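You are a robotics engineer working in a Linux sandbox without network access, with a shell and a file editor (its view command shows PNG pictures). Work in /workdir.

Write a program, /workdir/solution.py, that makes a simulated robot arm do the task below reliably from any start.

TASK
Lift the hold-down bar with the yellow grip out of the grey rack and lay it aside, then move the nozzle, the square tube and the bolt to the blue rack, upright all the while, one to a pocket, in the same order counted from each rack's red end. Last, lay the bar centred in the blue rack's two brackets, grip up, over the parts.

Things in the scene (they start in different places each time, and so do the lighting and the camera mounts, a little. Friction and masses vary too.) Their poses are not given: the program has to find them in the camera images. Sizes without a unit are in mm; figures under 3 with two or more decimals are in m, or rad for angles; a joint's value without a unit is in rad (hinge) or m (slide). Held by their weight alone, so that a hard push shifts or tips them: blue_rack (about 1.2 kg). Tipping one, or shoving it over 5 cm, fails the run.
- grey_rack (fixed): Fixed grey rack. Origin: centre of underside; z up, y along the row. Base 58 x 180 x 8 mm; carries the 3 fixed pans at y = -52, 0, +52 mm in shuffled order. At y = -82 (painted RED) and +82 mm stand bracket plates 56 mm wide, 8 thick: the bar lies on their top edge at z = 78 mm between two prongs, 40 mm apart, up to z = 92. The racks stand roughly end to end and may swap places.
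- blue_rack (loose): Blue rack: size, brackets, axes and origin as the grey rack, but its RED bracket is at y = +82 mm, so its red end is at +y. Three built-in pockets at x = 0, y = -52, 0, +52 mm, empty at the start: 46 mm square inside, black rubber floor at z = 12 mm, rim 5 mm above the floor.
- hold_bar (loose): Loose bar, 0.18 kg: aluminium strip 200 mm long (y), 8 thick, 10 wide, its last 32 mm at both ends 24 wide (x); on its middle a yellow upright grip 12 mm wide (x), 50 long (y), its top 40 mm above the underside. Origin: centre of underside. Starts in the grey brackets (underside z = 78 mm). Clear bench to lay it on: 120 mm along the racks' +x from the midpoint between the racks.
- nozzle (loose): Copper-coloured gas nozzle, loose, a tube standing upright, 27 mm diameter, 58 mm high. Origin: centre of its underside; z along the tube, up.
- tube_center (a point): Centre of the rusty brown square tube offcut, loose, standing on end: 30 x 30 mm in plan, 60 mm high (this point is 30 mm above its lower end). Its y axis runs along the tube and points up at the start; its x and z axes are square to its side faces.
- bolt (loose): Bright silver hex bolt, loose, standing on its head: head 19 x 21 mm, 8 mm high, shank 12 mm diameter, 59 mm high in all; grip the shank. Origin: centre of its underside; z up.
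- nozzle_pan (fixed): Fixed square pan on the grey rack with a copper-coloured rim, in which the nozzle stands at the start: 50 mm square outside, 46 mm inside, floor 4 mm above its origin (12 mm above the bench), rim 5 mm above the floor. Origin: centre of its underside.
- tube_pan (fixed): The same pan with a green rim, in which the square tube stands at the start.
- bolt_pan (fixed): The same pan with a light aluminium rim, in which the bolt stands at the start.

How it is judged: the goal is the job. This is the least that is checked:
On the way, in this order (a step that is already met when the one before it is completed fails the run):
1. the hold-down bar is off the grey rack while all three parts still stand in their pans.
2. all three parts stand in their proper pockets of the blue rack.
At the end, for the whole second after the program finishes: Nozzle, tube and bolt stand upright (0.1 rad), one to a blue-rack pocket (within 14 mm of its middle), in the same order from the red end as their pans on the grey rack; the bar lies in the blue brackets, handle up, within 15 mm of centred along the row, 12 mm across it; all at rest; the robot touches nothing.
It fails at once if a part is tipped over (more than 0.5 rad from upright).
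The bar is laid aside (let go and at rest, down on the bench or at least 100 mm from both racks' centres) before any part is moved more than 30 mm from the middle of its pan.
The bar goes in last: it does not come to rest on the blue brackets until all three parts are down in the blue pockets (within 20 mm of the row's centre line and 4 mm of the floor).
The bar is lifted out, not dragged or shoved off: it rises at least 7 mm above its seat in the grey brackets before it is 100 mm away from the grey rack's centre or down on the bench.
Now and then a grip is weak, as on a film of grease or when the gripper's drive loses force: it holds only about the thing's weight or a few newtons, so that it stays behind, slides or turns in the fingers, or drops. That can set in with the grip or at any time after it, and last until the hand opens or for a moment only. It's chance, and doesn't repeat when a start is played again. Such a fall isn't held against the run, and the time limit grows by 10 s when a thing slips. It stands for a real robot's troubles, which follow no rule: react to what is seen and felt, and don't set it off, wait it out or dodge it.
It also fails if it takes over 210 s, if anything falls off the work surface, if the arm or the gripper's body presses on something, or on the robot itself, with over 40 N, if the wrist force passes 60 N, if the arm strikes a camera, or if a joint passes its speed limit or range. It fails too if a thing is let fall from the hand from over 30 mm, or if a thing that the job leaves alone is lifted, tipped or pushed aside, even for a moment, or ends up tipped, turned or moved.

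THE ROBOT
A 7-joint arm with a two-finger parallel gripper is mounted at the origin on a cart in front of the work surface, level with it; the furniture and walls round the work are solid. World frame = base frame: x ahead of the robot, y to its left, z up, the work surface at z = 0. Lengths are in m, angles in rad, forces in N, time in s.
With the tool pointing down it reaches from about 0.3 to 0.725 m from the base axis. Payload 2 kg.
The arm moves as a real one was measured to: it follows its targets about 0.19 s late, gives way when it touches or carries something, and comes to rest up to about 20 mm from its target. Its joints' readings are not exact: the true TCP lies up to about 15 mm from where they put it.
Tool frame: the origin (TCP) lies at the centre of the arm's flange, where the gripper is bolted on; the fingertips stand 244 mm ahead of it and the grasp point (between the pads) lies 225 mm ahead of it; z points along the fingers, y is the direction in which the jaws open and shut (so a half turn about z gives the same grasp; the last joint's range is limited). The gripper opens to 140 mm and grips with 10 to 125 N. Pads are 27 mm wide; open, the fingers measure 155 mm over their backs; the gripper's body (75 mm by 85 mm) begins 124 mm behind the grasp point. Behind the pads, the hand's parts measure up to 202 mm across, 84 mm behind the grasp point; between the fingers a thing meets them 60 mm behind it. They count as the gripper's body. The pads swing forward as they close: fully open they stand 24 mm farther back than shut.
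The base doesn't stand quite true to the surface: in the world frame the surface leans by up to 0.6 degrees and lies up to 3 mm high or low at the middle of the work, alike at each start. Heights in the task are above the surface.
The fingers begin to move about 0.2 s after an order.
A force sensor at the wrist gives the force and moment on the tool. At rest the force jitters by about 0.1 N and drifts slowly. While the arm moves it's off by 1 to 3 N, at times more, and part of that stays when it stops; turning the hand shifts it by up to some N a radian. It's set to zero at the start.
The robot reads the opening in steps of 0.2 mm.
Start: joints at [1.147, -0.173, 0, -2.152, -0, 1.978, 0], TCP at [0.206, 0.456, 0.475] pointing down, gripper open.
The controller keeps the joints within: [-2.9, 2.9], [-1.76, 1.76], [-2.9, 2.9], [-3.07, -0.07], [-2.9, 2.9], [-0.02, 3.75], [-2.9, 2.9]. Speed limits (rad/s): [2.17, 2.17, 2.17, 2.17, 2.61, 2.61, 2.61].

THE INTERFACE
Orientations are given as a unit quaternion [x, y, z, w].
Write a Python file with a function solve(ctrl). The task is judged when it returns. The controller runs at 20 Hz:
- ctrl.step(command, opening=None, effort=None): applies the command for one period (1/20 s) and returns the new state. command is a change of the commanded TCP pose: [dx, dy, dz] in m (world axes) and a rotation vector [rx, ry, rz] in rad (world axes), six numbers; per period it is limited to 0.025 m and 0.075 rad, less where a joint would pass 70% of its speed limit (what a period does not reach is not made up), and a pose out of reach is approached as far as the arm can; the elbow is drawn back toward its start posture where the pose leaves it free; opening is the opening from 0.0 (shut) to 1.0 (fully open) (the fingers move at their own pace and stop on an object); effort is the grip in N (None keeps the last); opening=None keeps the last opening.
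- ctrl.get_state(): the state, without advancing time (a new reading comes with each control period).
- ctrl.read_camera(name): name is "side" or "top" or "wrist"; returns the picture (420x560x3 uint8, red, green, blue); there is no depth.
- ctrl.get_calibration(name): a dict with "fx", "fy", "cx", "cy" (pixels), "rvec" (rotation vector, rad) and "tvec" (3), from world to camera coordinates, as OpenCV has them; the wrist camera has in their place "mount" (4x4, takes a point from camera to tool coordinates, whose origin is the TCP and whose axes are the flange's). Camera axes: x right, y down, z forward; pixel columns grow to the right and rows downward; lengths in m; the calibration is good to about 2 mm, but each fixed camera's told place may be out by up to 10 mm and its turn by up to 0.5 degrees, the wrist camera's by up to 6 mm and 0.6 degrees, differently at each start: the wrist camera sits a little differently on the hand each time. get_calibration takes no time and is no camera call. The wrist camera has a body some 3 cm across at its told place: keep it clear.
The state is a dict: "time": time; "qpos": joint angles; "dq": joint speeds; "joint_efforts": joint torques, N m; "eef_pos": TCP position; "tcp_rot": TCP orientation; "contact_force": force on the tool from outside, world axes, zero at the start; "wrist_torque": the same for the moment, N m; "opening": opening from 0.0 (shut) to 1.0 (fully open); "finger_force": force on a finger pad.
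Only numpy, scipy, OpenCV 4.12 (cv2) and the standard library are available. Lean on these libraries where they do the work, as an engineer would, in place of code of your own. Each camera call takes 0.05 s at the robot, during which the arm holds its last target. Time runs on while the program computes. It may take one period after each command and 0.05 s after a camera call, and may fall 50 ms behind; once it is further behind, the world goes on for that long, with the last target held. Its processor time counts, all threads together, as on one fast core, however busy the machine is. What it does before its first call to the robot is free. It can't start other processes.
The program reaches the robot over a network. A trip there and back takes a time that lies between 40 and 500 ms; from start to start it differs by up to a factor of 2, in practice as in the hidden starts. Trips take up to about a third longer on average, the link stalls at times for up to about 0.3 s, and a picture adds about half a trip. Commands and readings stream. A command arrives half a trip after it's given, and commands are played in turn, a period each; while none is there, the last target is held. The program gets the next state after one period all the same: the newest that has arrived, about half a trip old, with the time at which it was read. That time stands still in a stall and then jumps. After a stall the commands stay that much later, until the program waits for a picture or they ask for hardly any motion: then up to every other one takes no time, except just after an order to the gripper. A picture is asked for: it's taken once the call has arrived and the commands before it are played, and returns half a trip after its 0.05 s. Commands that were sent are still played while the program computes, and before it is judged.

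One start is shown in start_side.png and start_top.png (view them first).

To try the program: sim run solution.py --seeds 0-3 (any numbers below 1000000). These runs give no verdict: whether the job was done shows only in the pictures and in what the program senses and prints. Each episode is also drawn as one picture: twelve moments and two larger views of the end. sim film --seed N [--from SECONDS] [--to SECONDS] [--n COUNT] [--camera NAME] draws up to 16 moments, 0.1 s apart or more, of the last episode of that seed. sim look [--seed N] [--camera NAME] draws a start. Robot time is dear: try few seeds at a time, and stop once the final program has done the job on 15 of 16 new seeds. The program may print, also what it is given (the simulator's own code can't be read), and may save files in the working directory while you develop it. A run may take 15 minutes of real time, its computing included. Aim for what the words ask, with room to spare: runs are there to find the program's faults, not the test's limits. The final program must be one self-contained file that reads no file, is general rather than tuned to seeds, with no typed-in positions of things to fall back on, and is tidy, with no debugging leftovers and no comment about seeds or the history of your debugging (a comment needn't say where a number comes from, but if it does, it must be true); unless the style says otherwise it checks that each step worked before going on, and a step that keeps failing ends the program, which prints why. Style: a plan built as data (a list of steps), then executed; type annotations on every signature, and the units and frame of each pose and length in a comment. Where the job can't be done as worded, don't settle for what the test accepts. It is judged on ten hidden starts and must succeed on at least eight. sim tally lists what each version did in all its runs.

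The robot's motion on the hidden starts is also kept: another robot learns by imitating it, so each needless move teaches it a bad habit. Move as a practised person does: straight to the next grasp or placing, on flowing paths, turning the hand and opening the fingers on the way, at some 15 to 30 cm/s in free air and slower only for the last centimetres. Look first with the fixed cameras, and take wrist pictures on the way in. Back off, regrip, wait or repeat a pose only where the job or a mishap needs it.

View /workdir/start_side.png

View /workdir/start_top.png

```bash
cd /workdir; ls -la; sim --help; sim run --help; sim look --help; sim film --help; nproc; python3 -V
```

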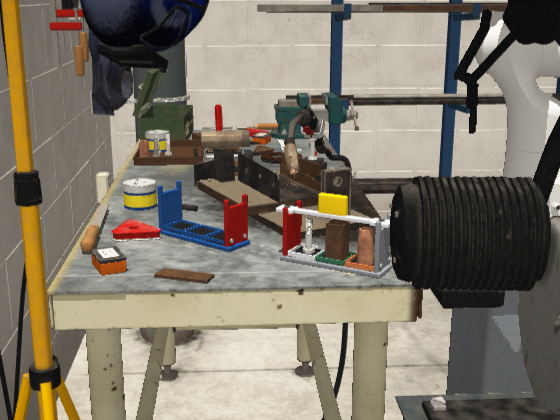

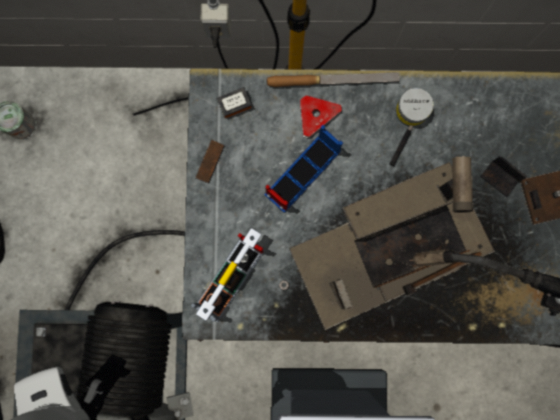

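```text
total 684
drwxr-xr-x  3 agent agent   4096 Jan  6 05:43 .
drwxr-xr-x 23 root  root    4096 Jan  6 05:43 ..
drwxr-xr-x  2 agent agent   4096 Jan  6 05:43 pics
-rw-r--r--  1 agent agent 383607 Jan  1  1970 start_side.png
-rw-r--r--  1 agent agent 302015 Jan  1  1970 start_top.png
usage: sim [-h] {run,look,film,tally} ...

positional arguments:
  {run,look,film,tally}

options:
  -h, --help            show this help message and exit
usage: sim run [-h] [--seeds SEEDS] [--film] program

positional arguments:
  program

options:
  -h, --help     show this help message and exit
  --seeds SEEDS
  --film
usage: sim look [-h] [--seed SEED] [--camera CAMERA]

options:
  -h, --help       show this help message and exit
  --seed SEED
  --camera CAMERA
usage: sim film [-h] [--seed SEED] [--from START] [--to STOP] [--n N]
                [--camera CAMERA]

options:
  -h, --help       show this help message and exit
  --seed SEED
  --from START
  --to STOP
  --n N
  --camera CAMERA
4
Python 3.13.15
```

```bash
cd /workdir; for s in 1 2 3; do sim look --seed $s; done; sim look --seed 1 --camera wrist; ls pics
cat > probe.py <<'E'
import numpy as np, cv2, pickle, os, time
def solve(ctrl):
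    d={}
    for n in ("side","top","wrist"):
        d[n]=ctrl.read_camera(n); d[n+"_cal"]=ctrl.get_calibration(n); print(n,d[n+"_cal"])
    d['s']=ctrl.get_state(); print(d['s'])
    os.makedirs('data',exist_ok=True)
    pickle.dump(d,open('data/p%d.pkl'%time.time_ns(),'wb'))
E
sim run probe.py --seeds 0-1; ls data pics
```

```text
picture: /workdir/pics/look_1.png
picture: /workdir/pics/look_2.png
picture: /workdir/pics/look_3.png
picture: /workdir/pics/look_4.png
look_1.png
look_2.png
look_3.png
look_4.png
seed 0: ran (3.0 s)
  peaks (forces smoothed over 0.04 s; joint_speed as a share of its limit): {'wrist_N': 0.03, 'joint_speed': 0.0}
  printed:
    side {'fx': 766.1444128112302, 'fy': 766.1444128112302, 'cx': 273.4196713099273, 'cy': 213.27045835305398, 'rvec': array([ 0.05264558,  2.47086617, -1.91322218]), 'tvec': array([0.52671496, 0.02049499, 1.52032571])}
    top {'fx': 674.9028775558016, 'fy': 674.9028775558016, 'cx': 272.9282187244731, 'cy': 215.29275087284594, 'rvec': array([ 2.169881  , -2.17069013,  0.099933  ]), 'tvec': array([0.18491395, 0.55524941, 1.33741668])}
    wrist {'fx': 301.8034728378815, 'fy': 301.8034728378815, 'cx': 280.00001813262384, 'cy': 208.93713164453803, 'mount': array([[ 6.46430472e-04,  9.77142740e-01,  2.12583272e-01,
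            -7.12540739e-02],
           [-9.99999334e-01,  4.28485417e-04,  1.07129138e-03,
            -8.80960400e-03],
           [ 9.55715761e-04, -2.12583823e-01,  9.77142367e-01,
             1.98434433e-02],
           [ 0.00000000e+00,  0.00000000e+00,  0.00000000e+00,
             1.00000000e+00]])}
    {'time': 1.5333, 'qpos': array([ 1.14701097e+00, -1.70569664e-01,  3.09015512e-06, -2.15259413e+00,
           -1.56682317e-06,  1.97841153e+00,  4.90927572e-06]), 'dq': array([-0.00422718, -0.00131948, -0.00208053,  0.00111357, -0.00058054,
            0.00251612, -0.0011984 ]), 'joint_efforts': array([ -0.08427584, -26.33628778,  -0.31825394,  24.15022241,
             0.65284664,   2.60875339,  -0.05464184]), 'eef_pos': array([0.20570469, 0.45598976, 0.47325854]), 'tcp_rot': array([ 0.8400031 ,  0.54257859, -0.0015169 ,  0.00098098]), 'contact_force': array([ 0.01418702, -0.00481149,  0.05191496]), 'wrist_torque': array([ 0.00427016,  0.00735335, -0.00603227]), 'finger_force': 0.0, 'opening': 0.9999428571428571}
seed 1: ran (2.62 s)
  peaks (forces smoothed over 0.04 s; joint_speed as a share of its limit): {'wrist_N': 0.03, 'joint_speed': 0.0}
  printed:
    side {'fx': 766.1444128112302, 'fy': 766.1444128112302, 'cx': 273.4196713099273, 'cy': 213.27045835305398, 'rvec': array([ 0.07031596,  2.47859961, -1.88111344]), 'tvec': array([0.51758756, 0.01204972, 1.54097108])}
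    top {'fx': 674.9028775558016, 'fy': 674.9028775558016, 'cx': 272.9282187244731, 'cy': 215.29275087284594, 'rvec': array([ 2.1627088 , -2.20469993,  0.07595826]), 'tvec': array([0.18211791, 0.51358414, 1.34365374])}
    wrist {'fx': 301.8034728378815, 'fy': 301.8034728378815, 'cx': 280.00001813262384, 'cy': 208.93713164453803, 'mount': array([[ 6.46430472e-04,  9.77142740e-01,  2.12583272e-01,
            -7.12540102e-02],
           [-9.99999334e-01,  4.28485417e-04,  1.07129138e-03,
            -8.81064862e-03],
           [ 9.55715761e-04, -2.12583823e-01,  9.77142367e-01,
             1.98446457e-02],
           [ 0.00000000e+00,  0.00000000e+00,  0.00000000e+00,
             1.00000000e+00]])}
    {'time': 1.1917, 'qpos': array([ 1.14701813e+00, -1.70570430e-01,  8.86870206e-06, -2.15259740e+00,
            8.48042540e-06,  1.97841320e+00, -8.42444562e-06]), 'dq': array([ 0.00108199, -0.00028836,  0.0020673 ,  0.000267  , -0.00039016,
            0.00212184, -0.00141848]), 'joint_efforts': array([ -0.14220926, -26.37840082,  -0.31619749,  24.14493945,
             0.6462452 ,   2.61672755,  -0.04759743]), 'eef_pos': array([0.2056979 , 0.45599224, 0.47325752]), 'tcp_rot': array([ 0.83999708,  0.54258791, -0.00151949,  0.00097775]), 'contact_force': array([-0.13765601, -0.03092156, -0.10917596]), 'wrist_torque': array([ 0.00591124,  0.00282294, -0.00288726]), 'finger_force': 0.0, 'opening': 0.9999428571428571}
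2 run
data:
p1799214264629700645.pkl
p1799214265517932753.pkl

pics:
look_1.png
look_2.png
look_3.png
look_4.png
```

View /workdir/pics/look_1.png

View /workdir/pics/look_2.png

View /workdir/pics/look_4.png

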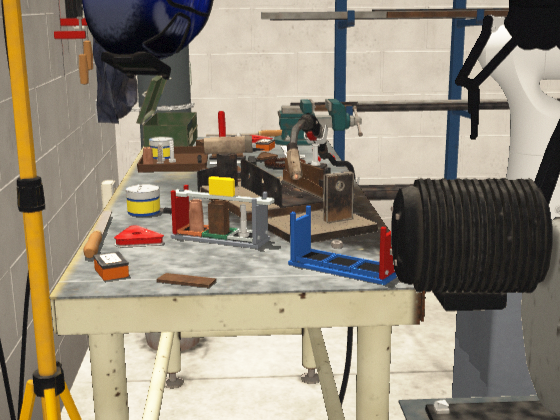

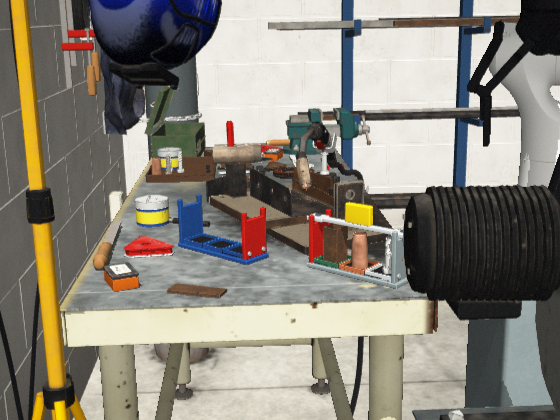

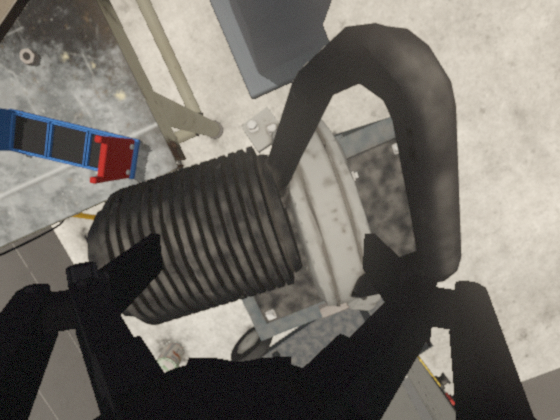

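```bash
cd /workdir; sed -i 's/; print(n,d\[n+"_cal"\])//; s/; print(d\[.s.\])//' probe.py; sim run probe.py --seeds 2-11 | grep seed; cat > m.py <<'E'
import pickle,glob,cv2,numpy as np
D=[pickle.load(open(f,'rb')) for f in sorted(glob.glob('data/p*.pkl'))]
def grid(ims,n,f):
    while len(ims)%n: ims.append(ims[0]*0)
    cv2.imwrite(f,np.vstack([np.hstack(ims[i:i+n]) for i in range(0,len(ims),n)])[...,::-1])
if __name__=='__main__':
    grid([cv2.resize(d['top'][90:350,160:390],None,fx=2,fy=2,interpolation=cv2.INTER_CUBIC) for d in D],4,'t.png')
    grid([cv2.resize(d['side'][160:310,130:430],None,fx=2,fy=2,interpolation=cv2.INTER_CUBIC) for d in D],3,'s.png')
    grid([d['wrist'] for d in D],3,'w.png')
E
python3 m.py
```

View /workdir/t.png

View /workdir/s.png

View /workdir/w.png

```text
seed 2: ran (3.5 s)
seed 3: ran (3.44 s)
seed 4: ran (2.81 s)
seed 5: ran (2.96 s)
seed 6: ran (2.61 s)
seed 7: ran (2.89 s)
seed 8: ran (2.63 s)
seed 9: ran (3.23 s)
seed 10: ran (2.78 s)
seed 11: ran (3.61 s)
```

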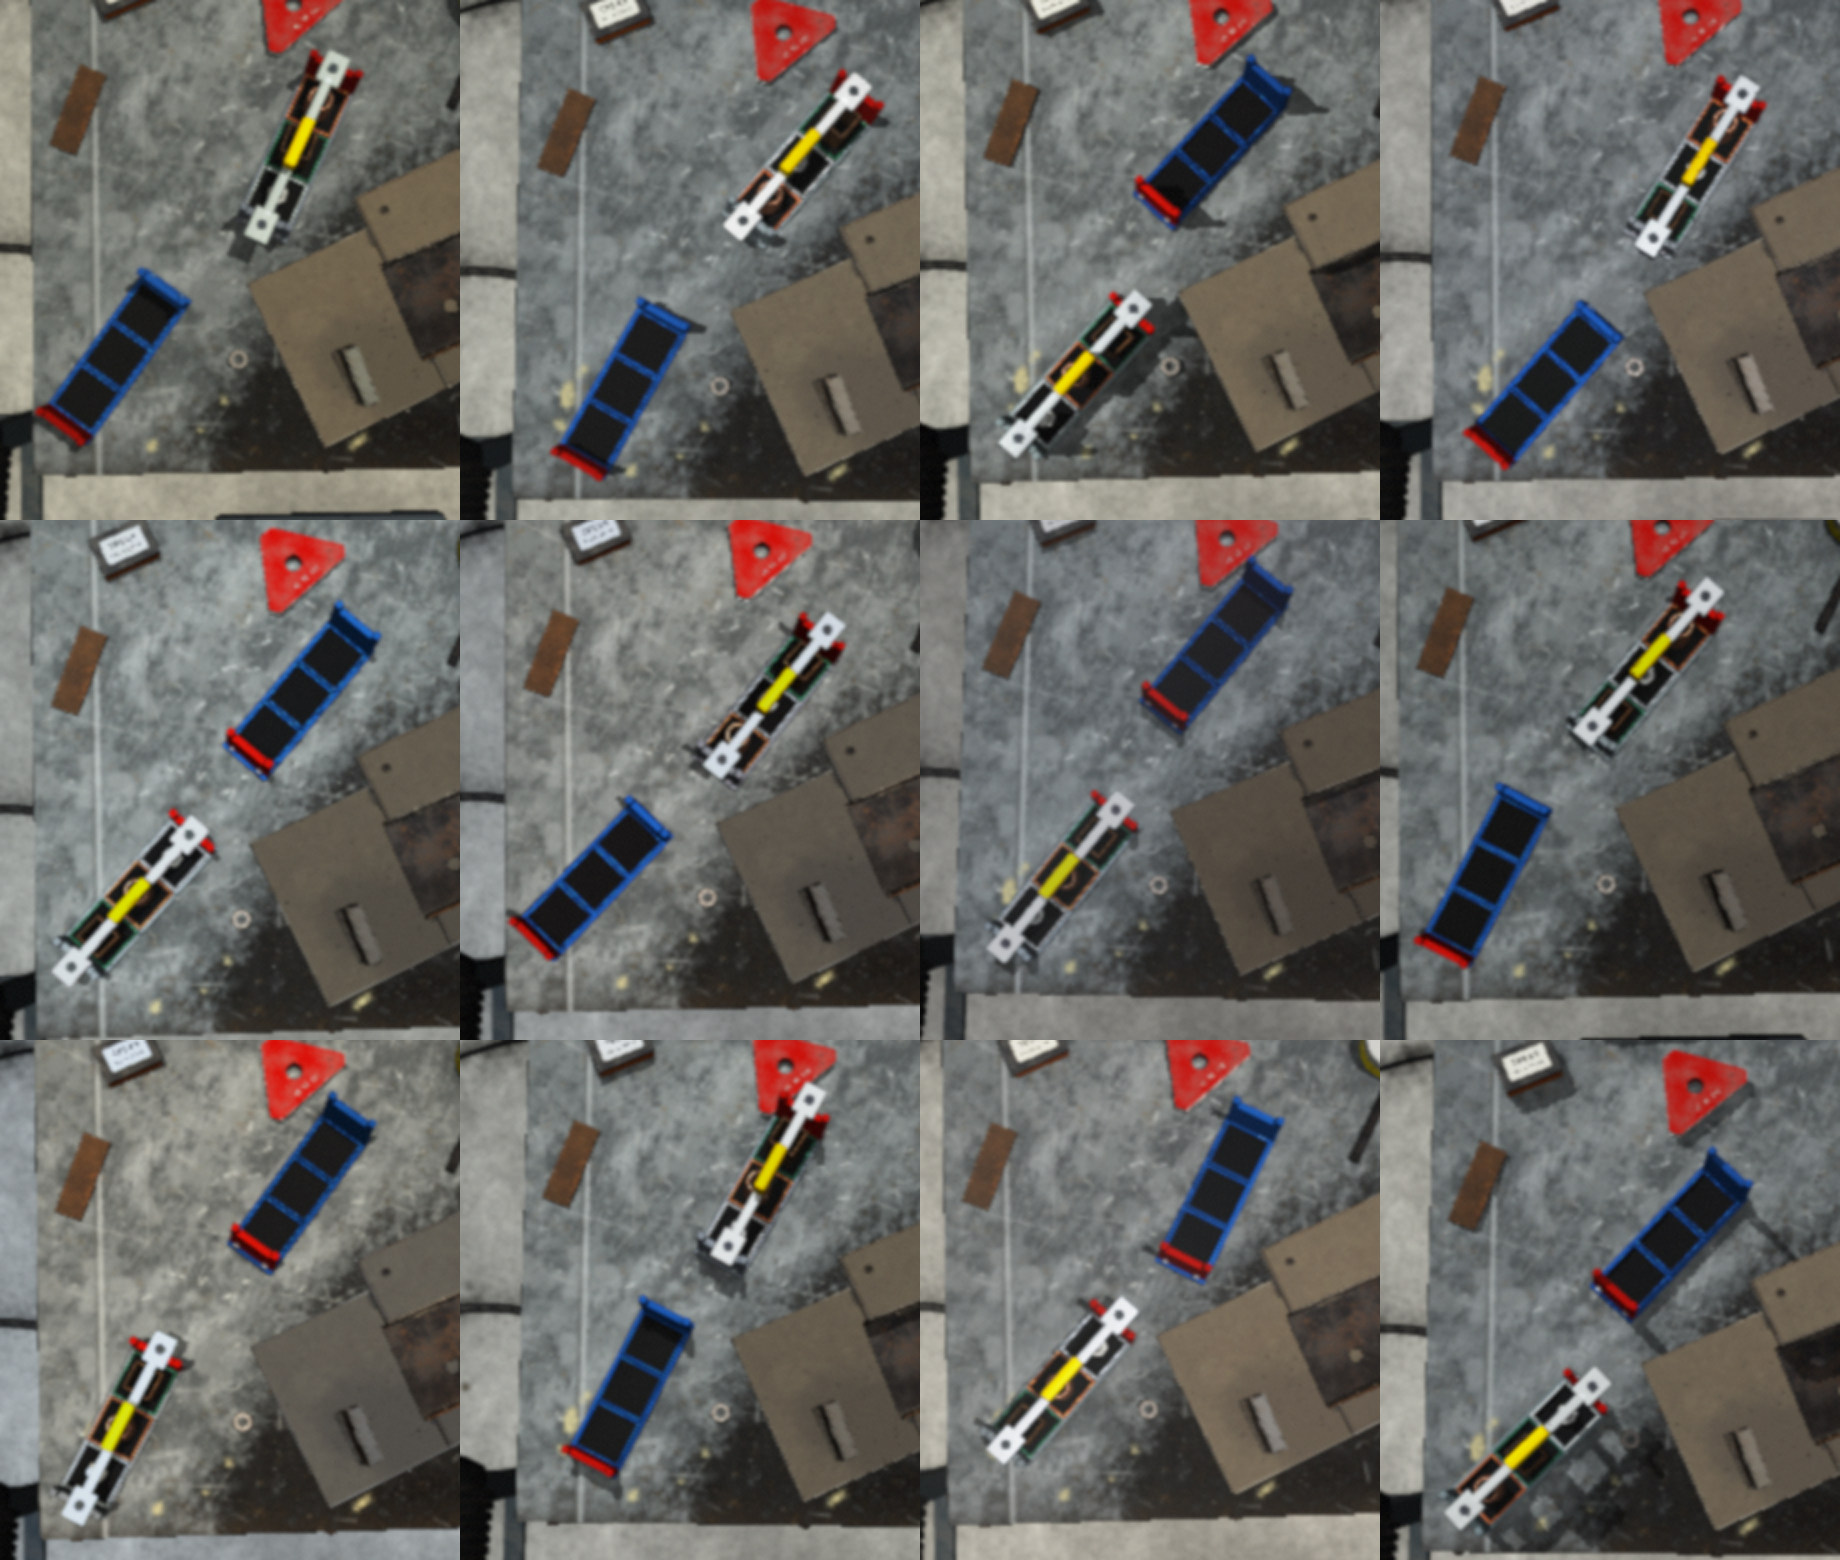

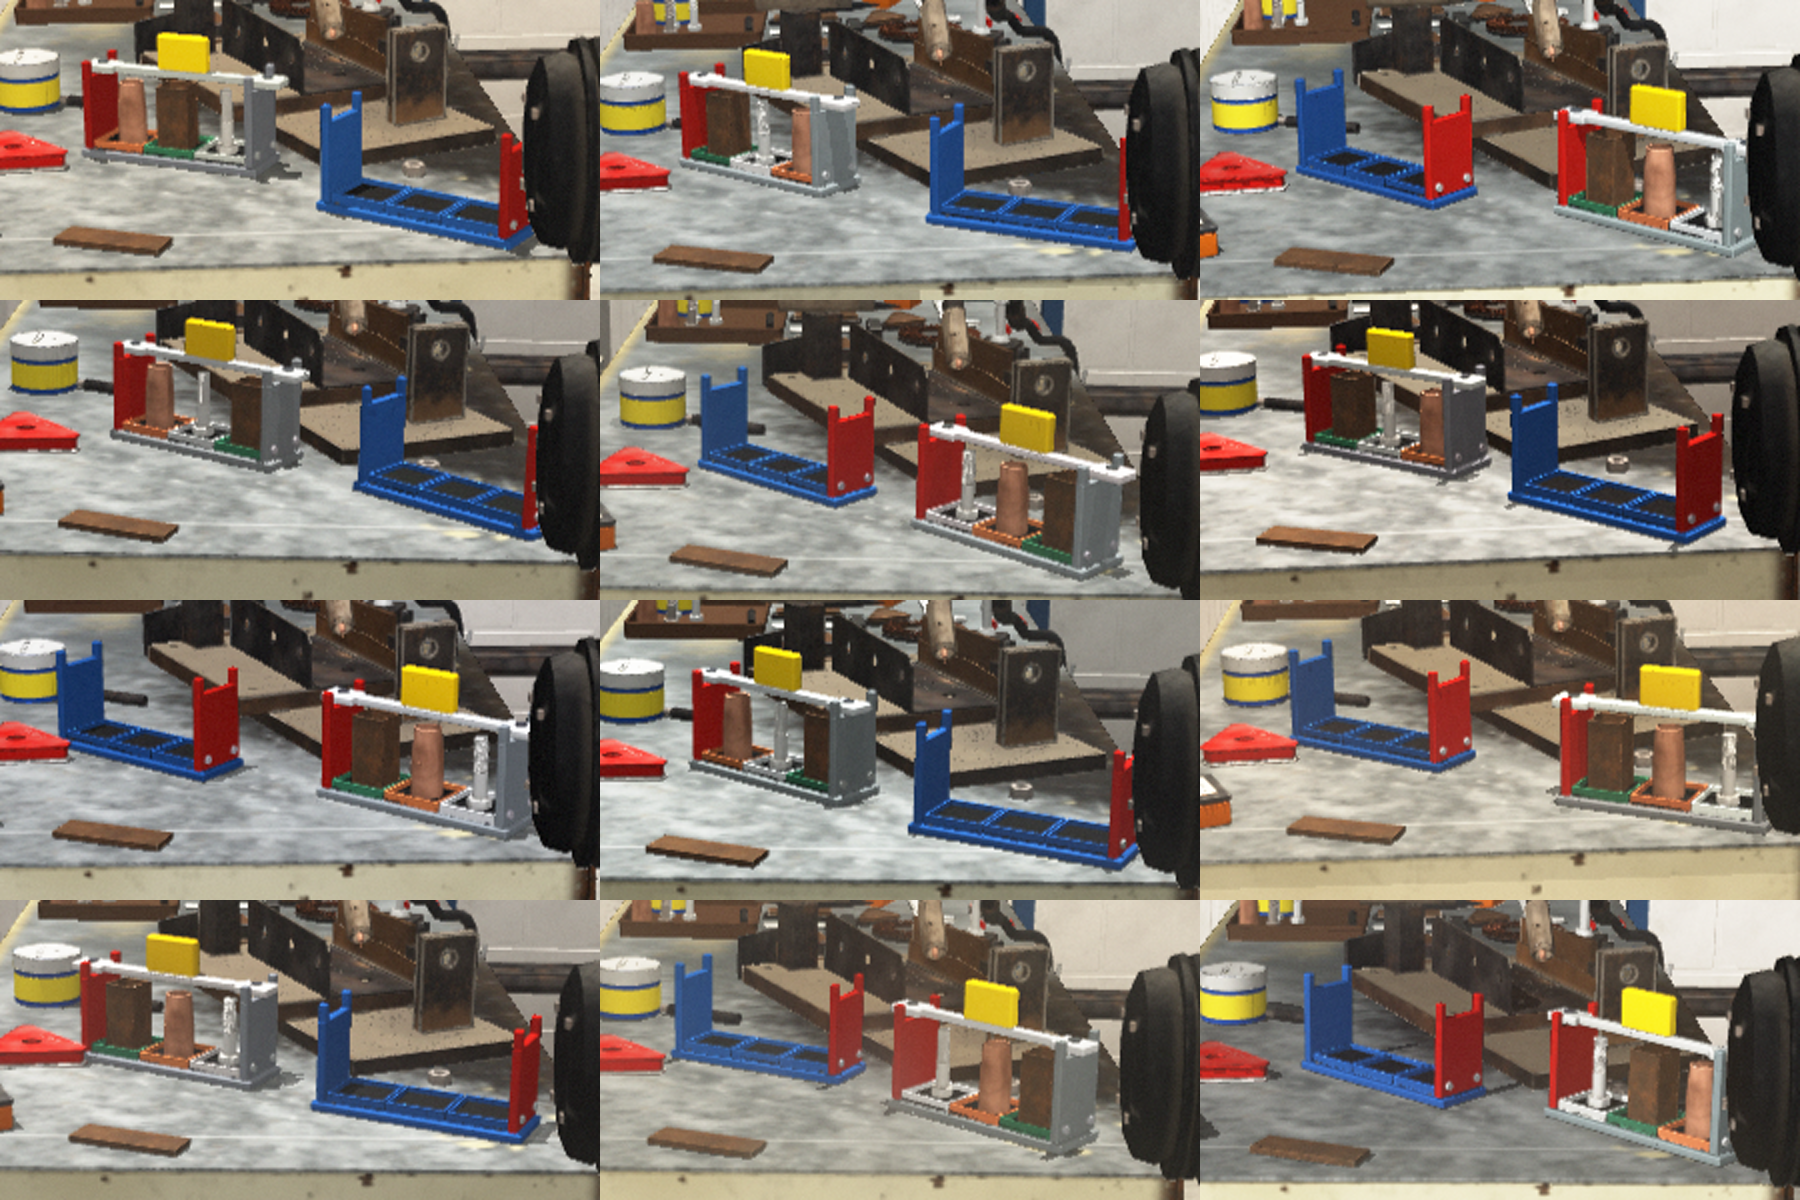

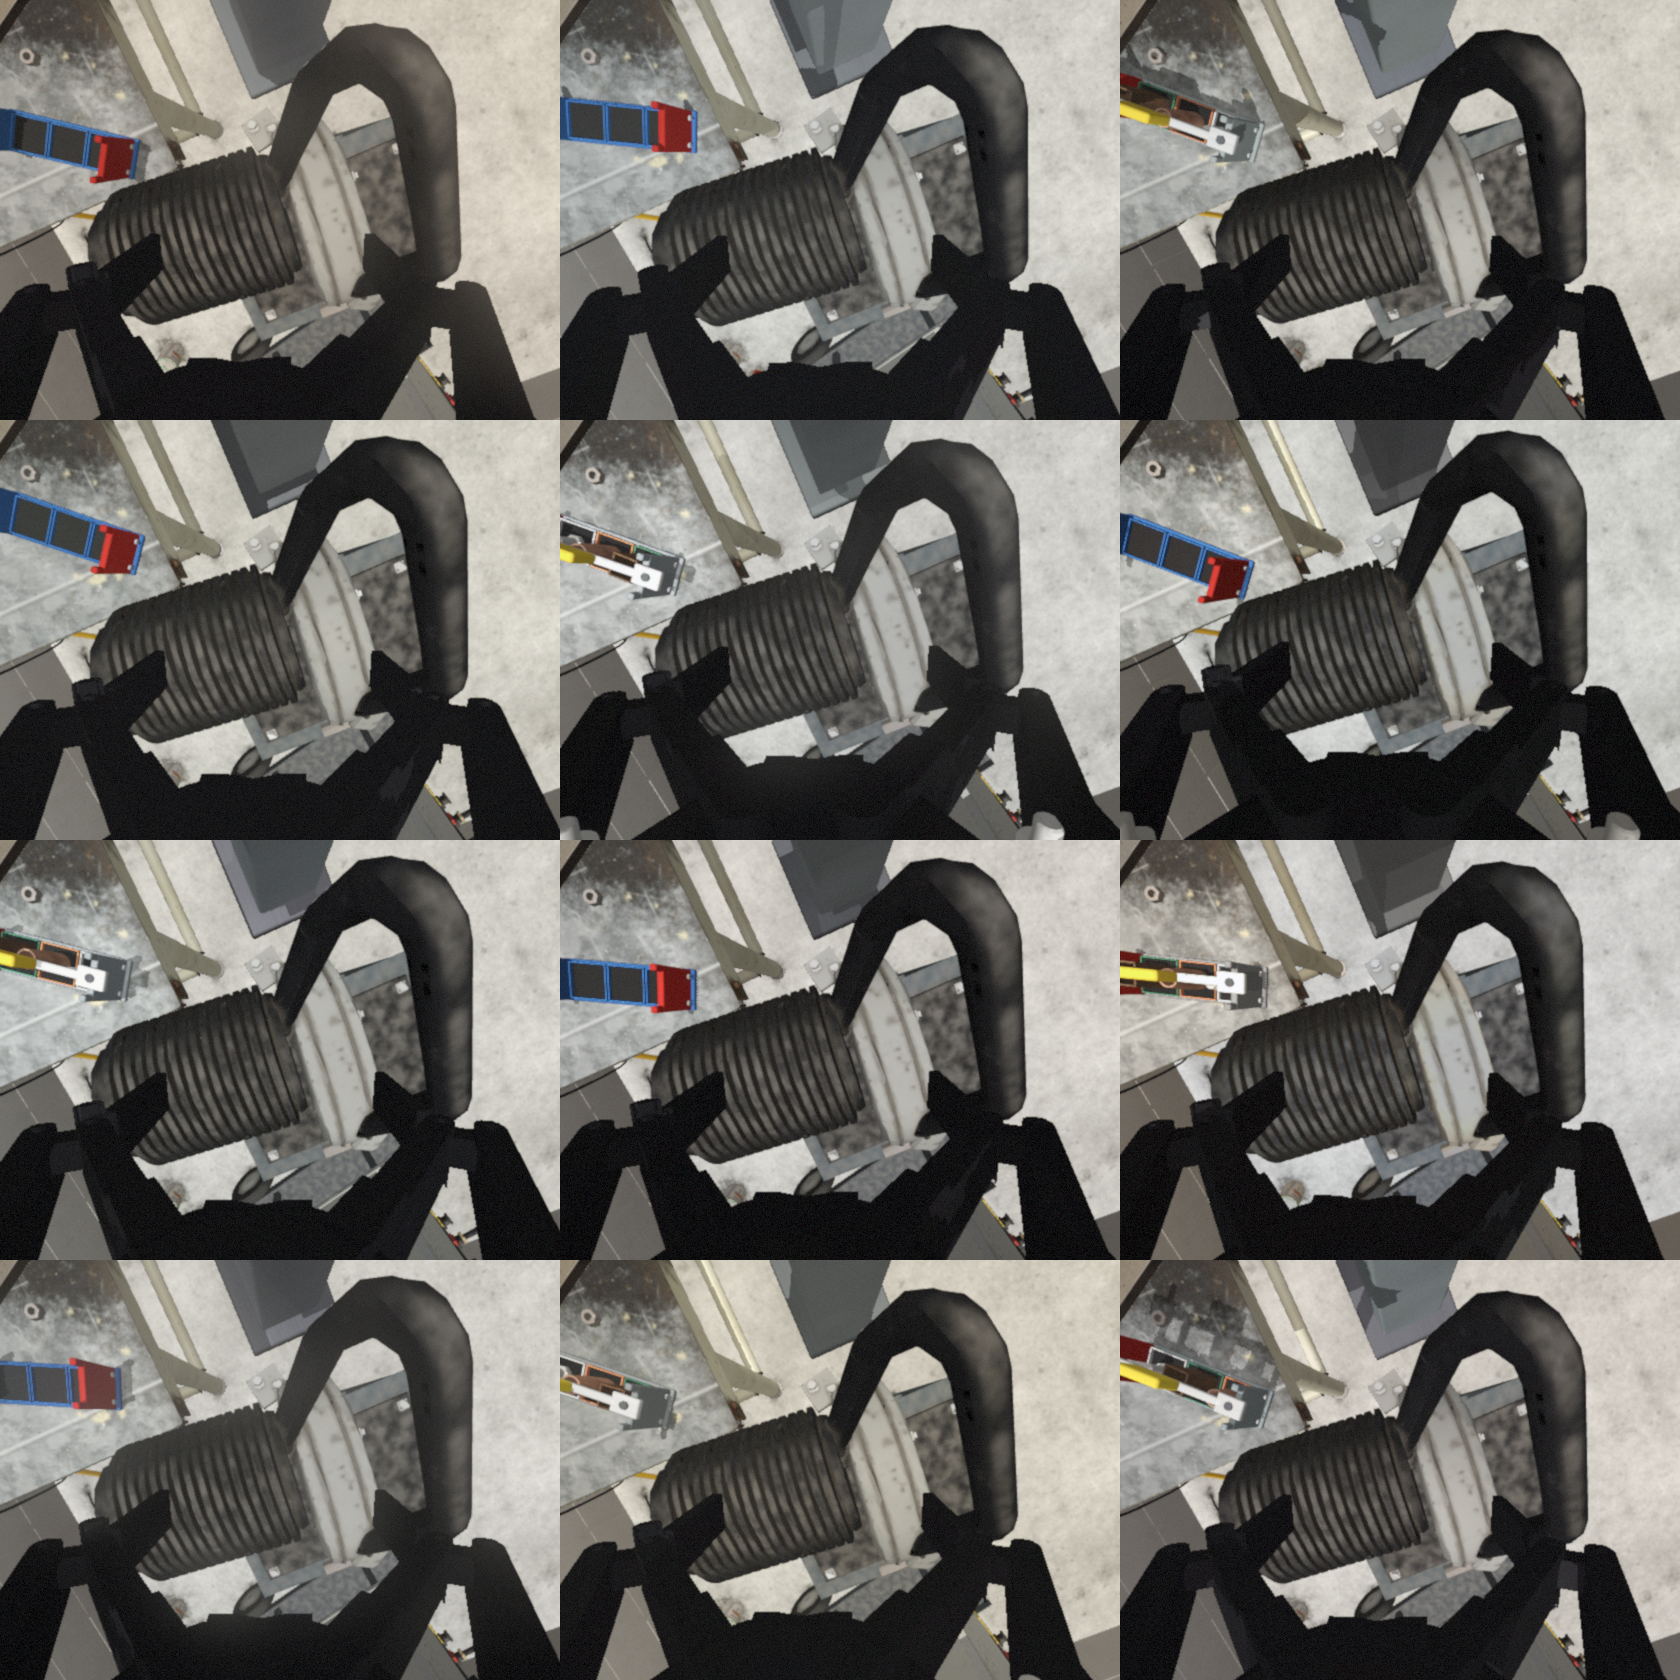

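```bash
cd /workdir; cat > probe2.py <<'E'
import numpy as np, cv2, pickle, os, time
from scipy.spatial.transform import Rotation as Rot
def back(cal,uv,z):
    R=cv2.Rodrigues(cal['rvec'])[0]; C=-R.T@cal['tvec']
    d=np.c_[(uv[:,0]-cal['cx'])/cal['fx'],(uv[:,1]-cal['cy'])/cal['fy'],np.ones(len(uv))]@R
    return C+d*((z-C[2])/d[:,2:])
def blob(m,cal,z):
    n,l,st,_=cv2.connectedComponentsWithStats(m.astype(np.uint8))
    k=1+np.argmax(st[1:,4]); v,u=np.nonzero(l==k); P=back(cal,np.c_[u,v],z)[:,:2]
    e=np.linalg.eigh(np.cov(P.T))[1][:,1]; e*=np.sign(e[0])
    return P.mean(0),np.arctan2(e[1],e[0])
def solve(ctrl):
    d={'log':[],'pics':[]}
    for n in ("side","top"):
        d[n]=ctrl.read_camera(n)
    for n in ("side","top","wrist"): d[n+"_cal"]=ctrl.get_calibration(n)
    h=cv2.cvtColor(d['top'],cv2.COLOR_RGB2HSV).astype(int)
    g,ga=blob((abs(h[...,0]-28)<6)&(h[...,1]>170)&(h[...,2]>130),d['top_cal'],0.11)
    b,ba=blob((abs(h[...,0]-110)<10)&(h[...,1]>120)&(h[...,2]>50),d['top_cal'],0.025)
    print(g,ga,b,ba)
    s=ctrl.get_state(); p=s['eef_pos'].copy(); R=Rot.from_quat(s['tcp_rot'])
    def step(pn,Rn,o=None):
        nonlocal p,R
        s=ctrl.step(np.r_[pn-p,(Rn*R.inv()).as_rotvec()],o); p,R=pn,Rn
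        d['log'].append((p.copy(),R.as_quat(),s))
    def move(q,yaw,T,o=None,hold=0):
        p0,R0=p.copy(),R; R1=Rot.from_euler('z',yaw)*Rot.from_euler('x',np.pi); w=(R1*R0.inv()).as_rotvec(); n=int(T*20)
        for i in range(1,n+1):
            t=i/n; t=t*t*(3-2*t); step(p0+(np.array(q)-p0)*t,Rot.from_rotvec(w*t)*R0,o)
        for i in range(hold): step(p,R)
    def pic():
        s0=ctrl.get_state(); im=ctrl.read_camera('wrist'); s=ctrl.get_state(); d['pics'].append((im,s,len(d['log']))); print(s0['time'],s['time'])
    move([*g,0.47],ga,2.2,None,20); pic()
    move([*g,0.40],ga,0.8,0.5,20); pic()
    for dx in ([.003,0,0],[.006,0,0],[.012,0,0],[.006,0,0],[0,0,0],[0,.005,0],[0,.01,0],[0,0,.005],[0,0,0.01]):
        move(np.array([*g,0.40])+dx,ga,0.2,None,12)
    move([*b,0.42],ba,1.5,0.2,20); pic()
    move([*b,0.37],ba,0.8,0.0,20); pic()
    pickle.dump(d,open('data/q%d.pkl'%time.time_ns(),'wb'))
E
sim run probe2.py --seeds 0-2; python3 -c "import matplotlib; print(matplotlib.__version__)"
```

```text
seed 0: ran (21.24 s)
  peaks (forces smoothed over 0.04 s; joint_speed as a share of its limit): {'wrist_N': 1.38, 'joint_speed': 0.3}
  printed:
    [0.64337741 0.07633208] -0.7029738524306989 [0.43257833 0.23903941] -0.5108881224023296
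    4.1667 4.7417
    6.5417 7.1083
    16.8083 17.4
    19.2 19.775
seed 1: ran (20.47 s)
  peaks (forces smoothed over 0.04 s; joint_speed as a share of its limit): {'wrist_N': 1.3, 'joint_speed': 0.24}
  printed:
    [0.61326007 0.10137014] -0.44824789407437887 [0.42224179 0.27616781] -0.6288882404085769
    3.95 4.4083
    6.2083 6.65
    16.35 16.8
    18.6 19.05
seed 2: ran (22.24 s)
  peaks (forces smoothed over 0.04 s; joint_speed as a share of its limit): {'wrist_N': 1.33, 'joint_speed': 0.36}
  printed:
    [0.41882826 0.24556794] -0.7543721028386801 [0.66869251 0.08172433] -0.7266883312199395
    4.4417 5.1833
    6.975 7.7333
    17.4333 18.175
    19.975 20.7167
seed 0 drawn, picture: /workdir/pics/film_15_0.png
seed 1 drawn, picture: /workdir/pics/film_15_1.png
seed 2 drawn, picture: /workdir/pics/film_15_2.png
3 run
Traceback (most recent call last):
  File "<string>", line 1, in <module>
    import matplotlib; print(matplotlib.__version__)
    ^^^^^^^^^^^^^^^^^
ModuleNotFoundError: No module named 'matplotlib'
```

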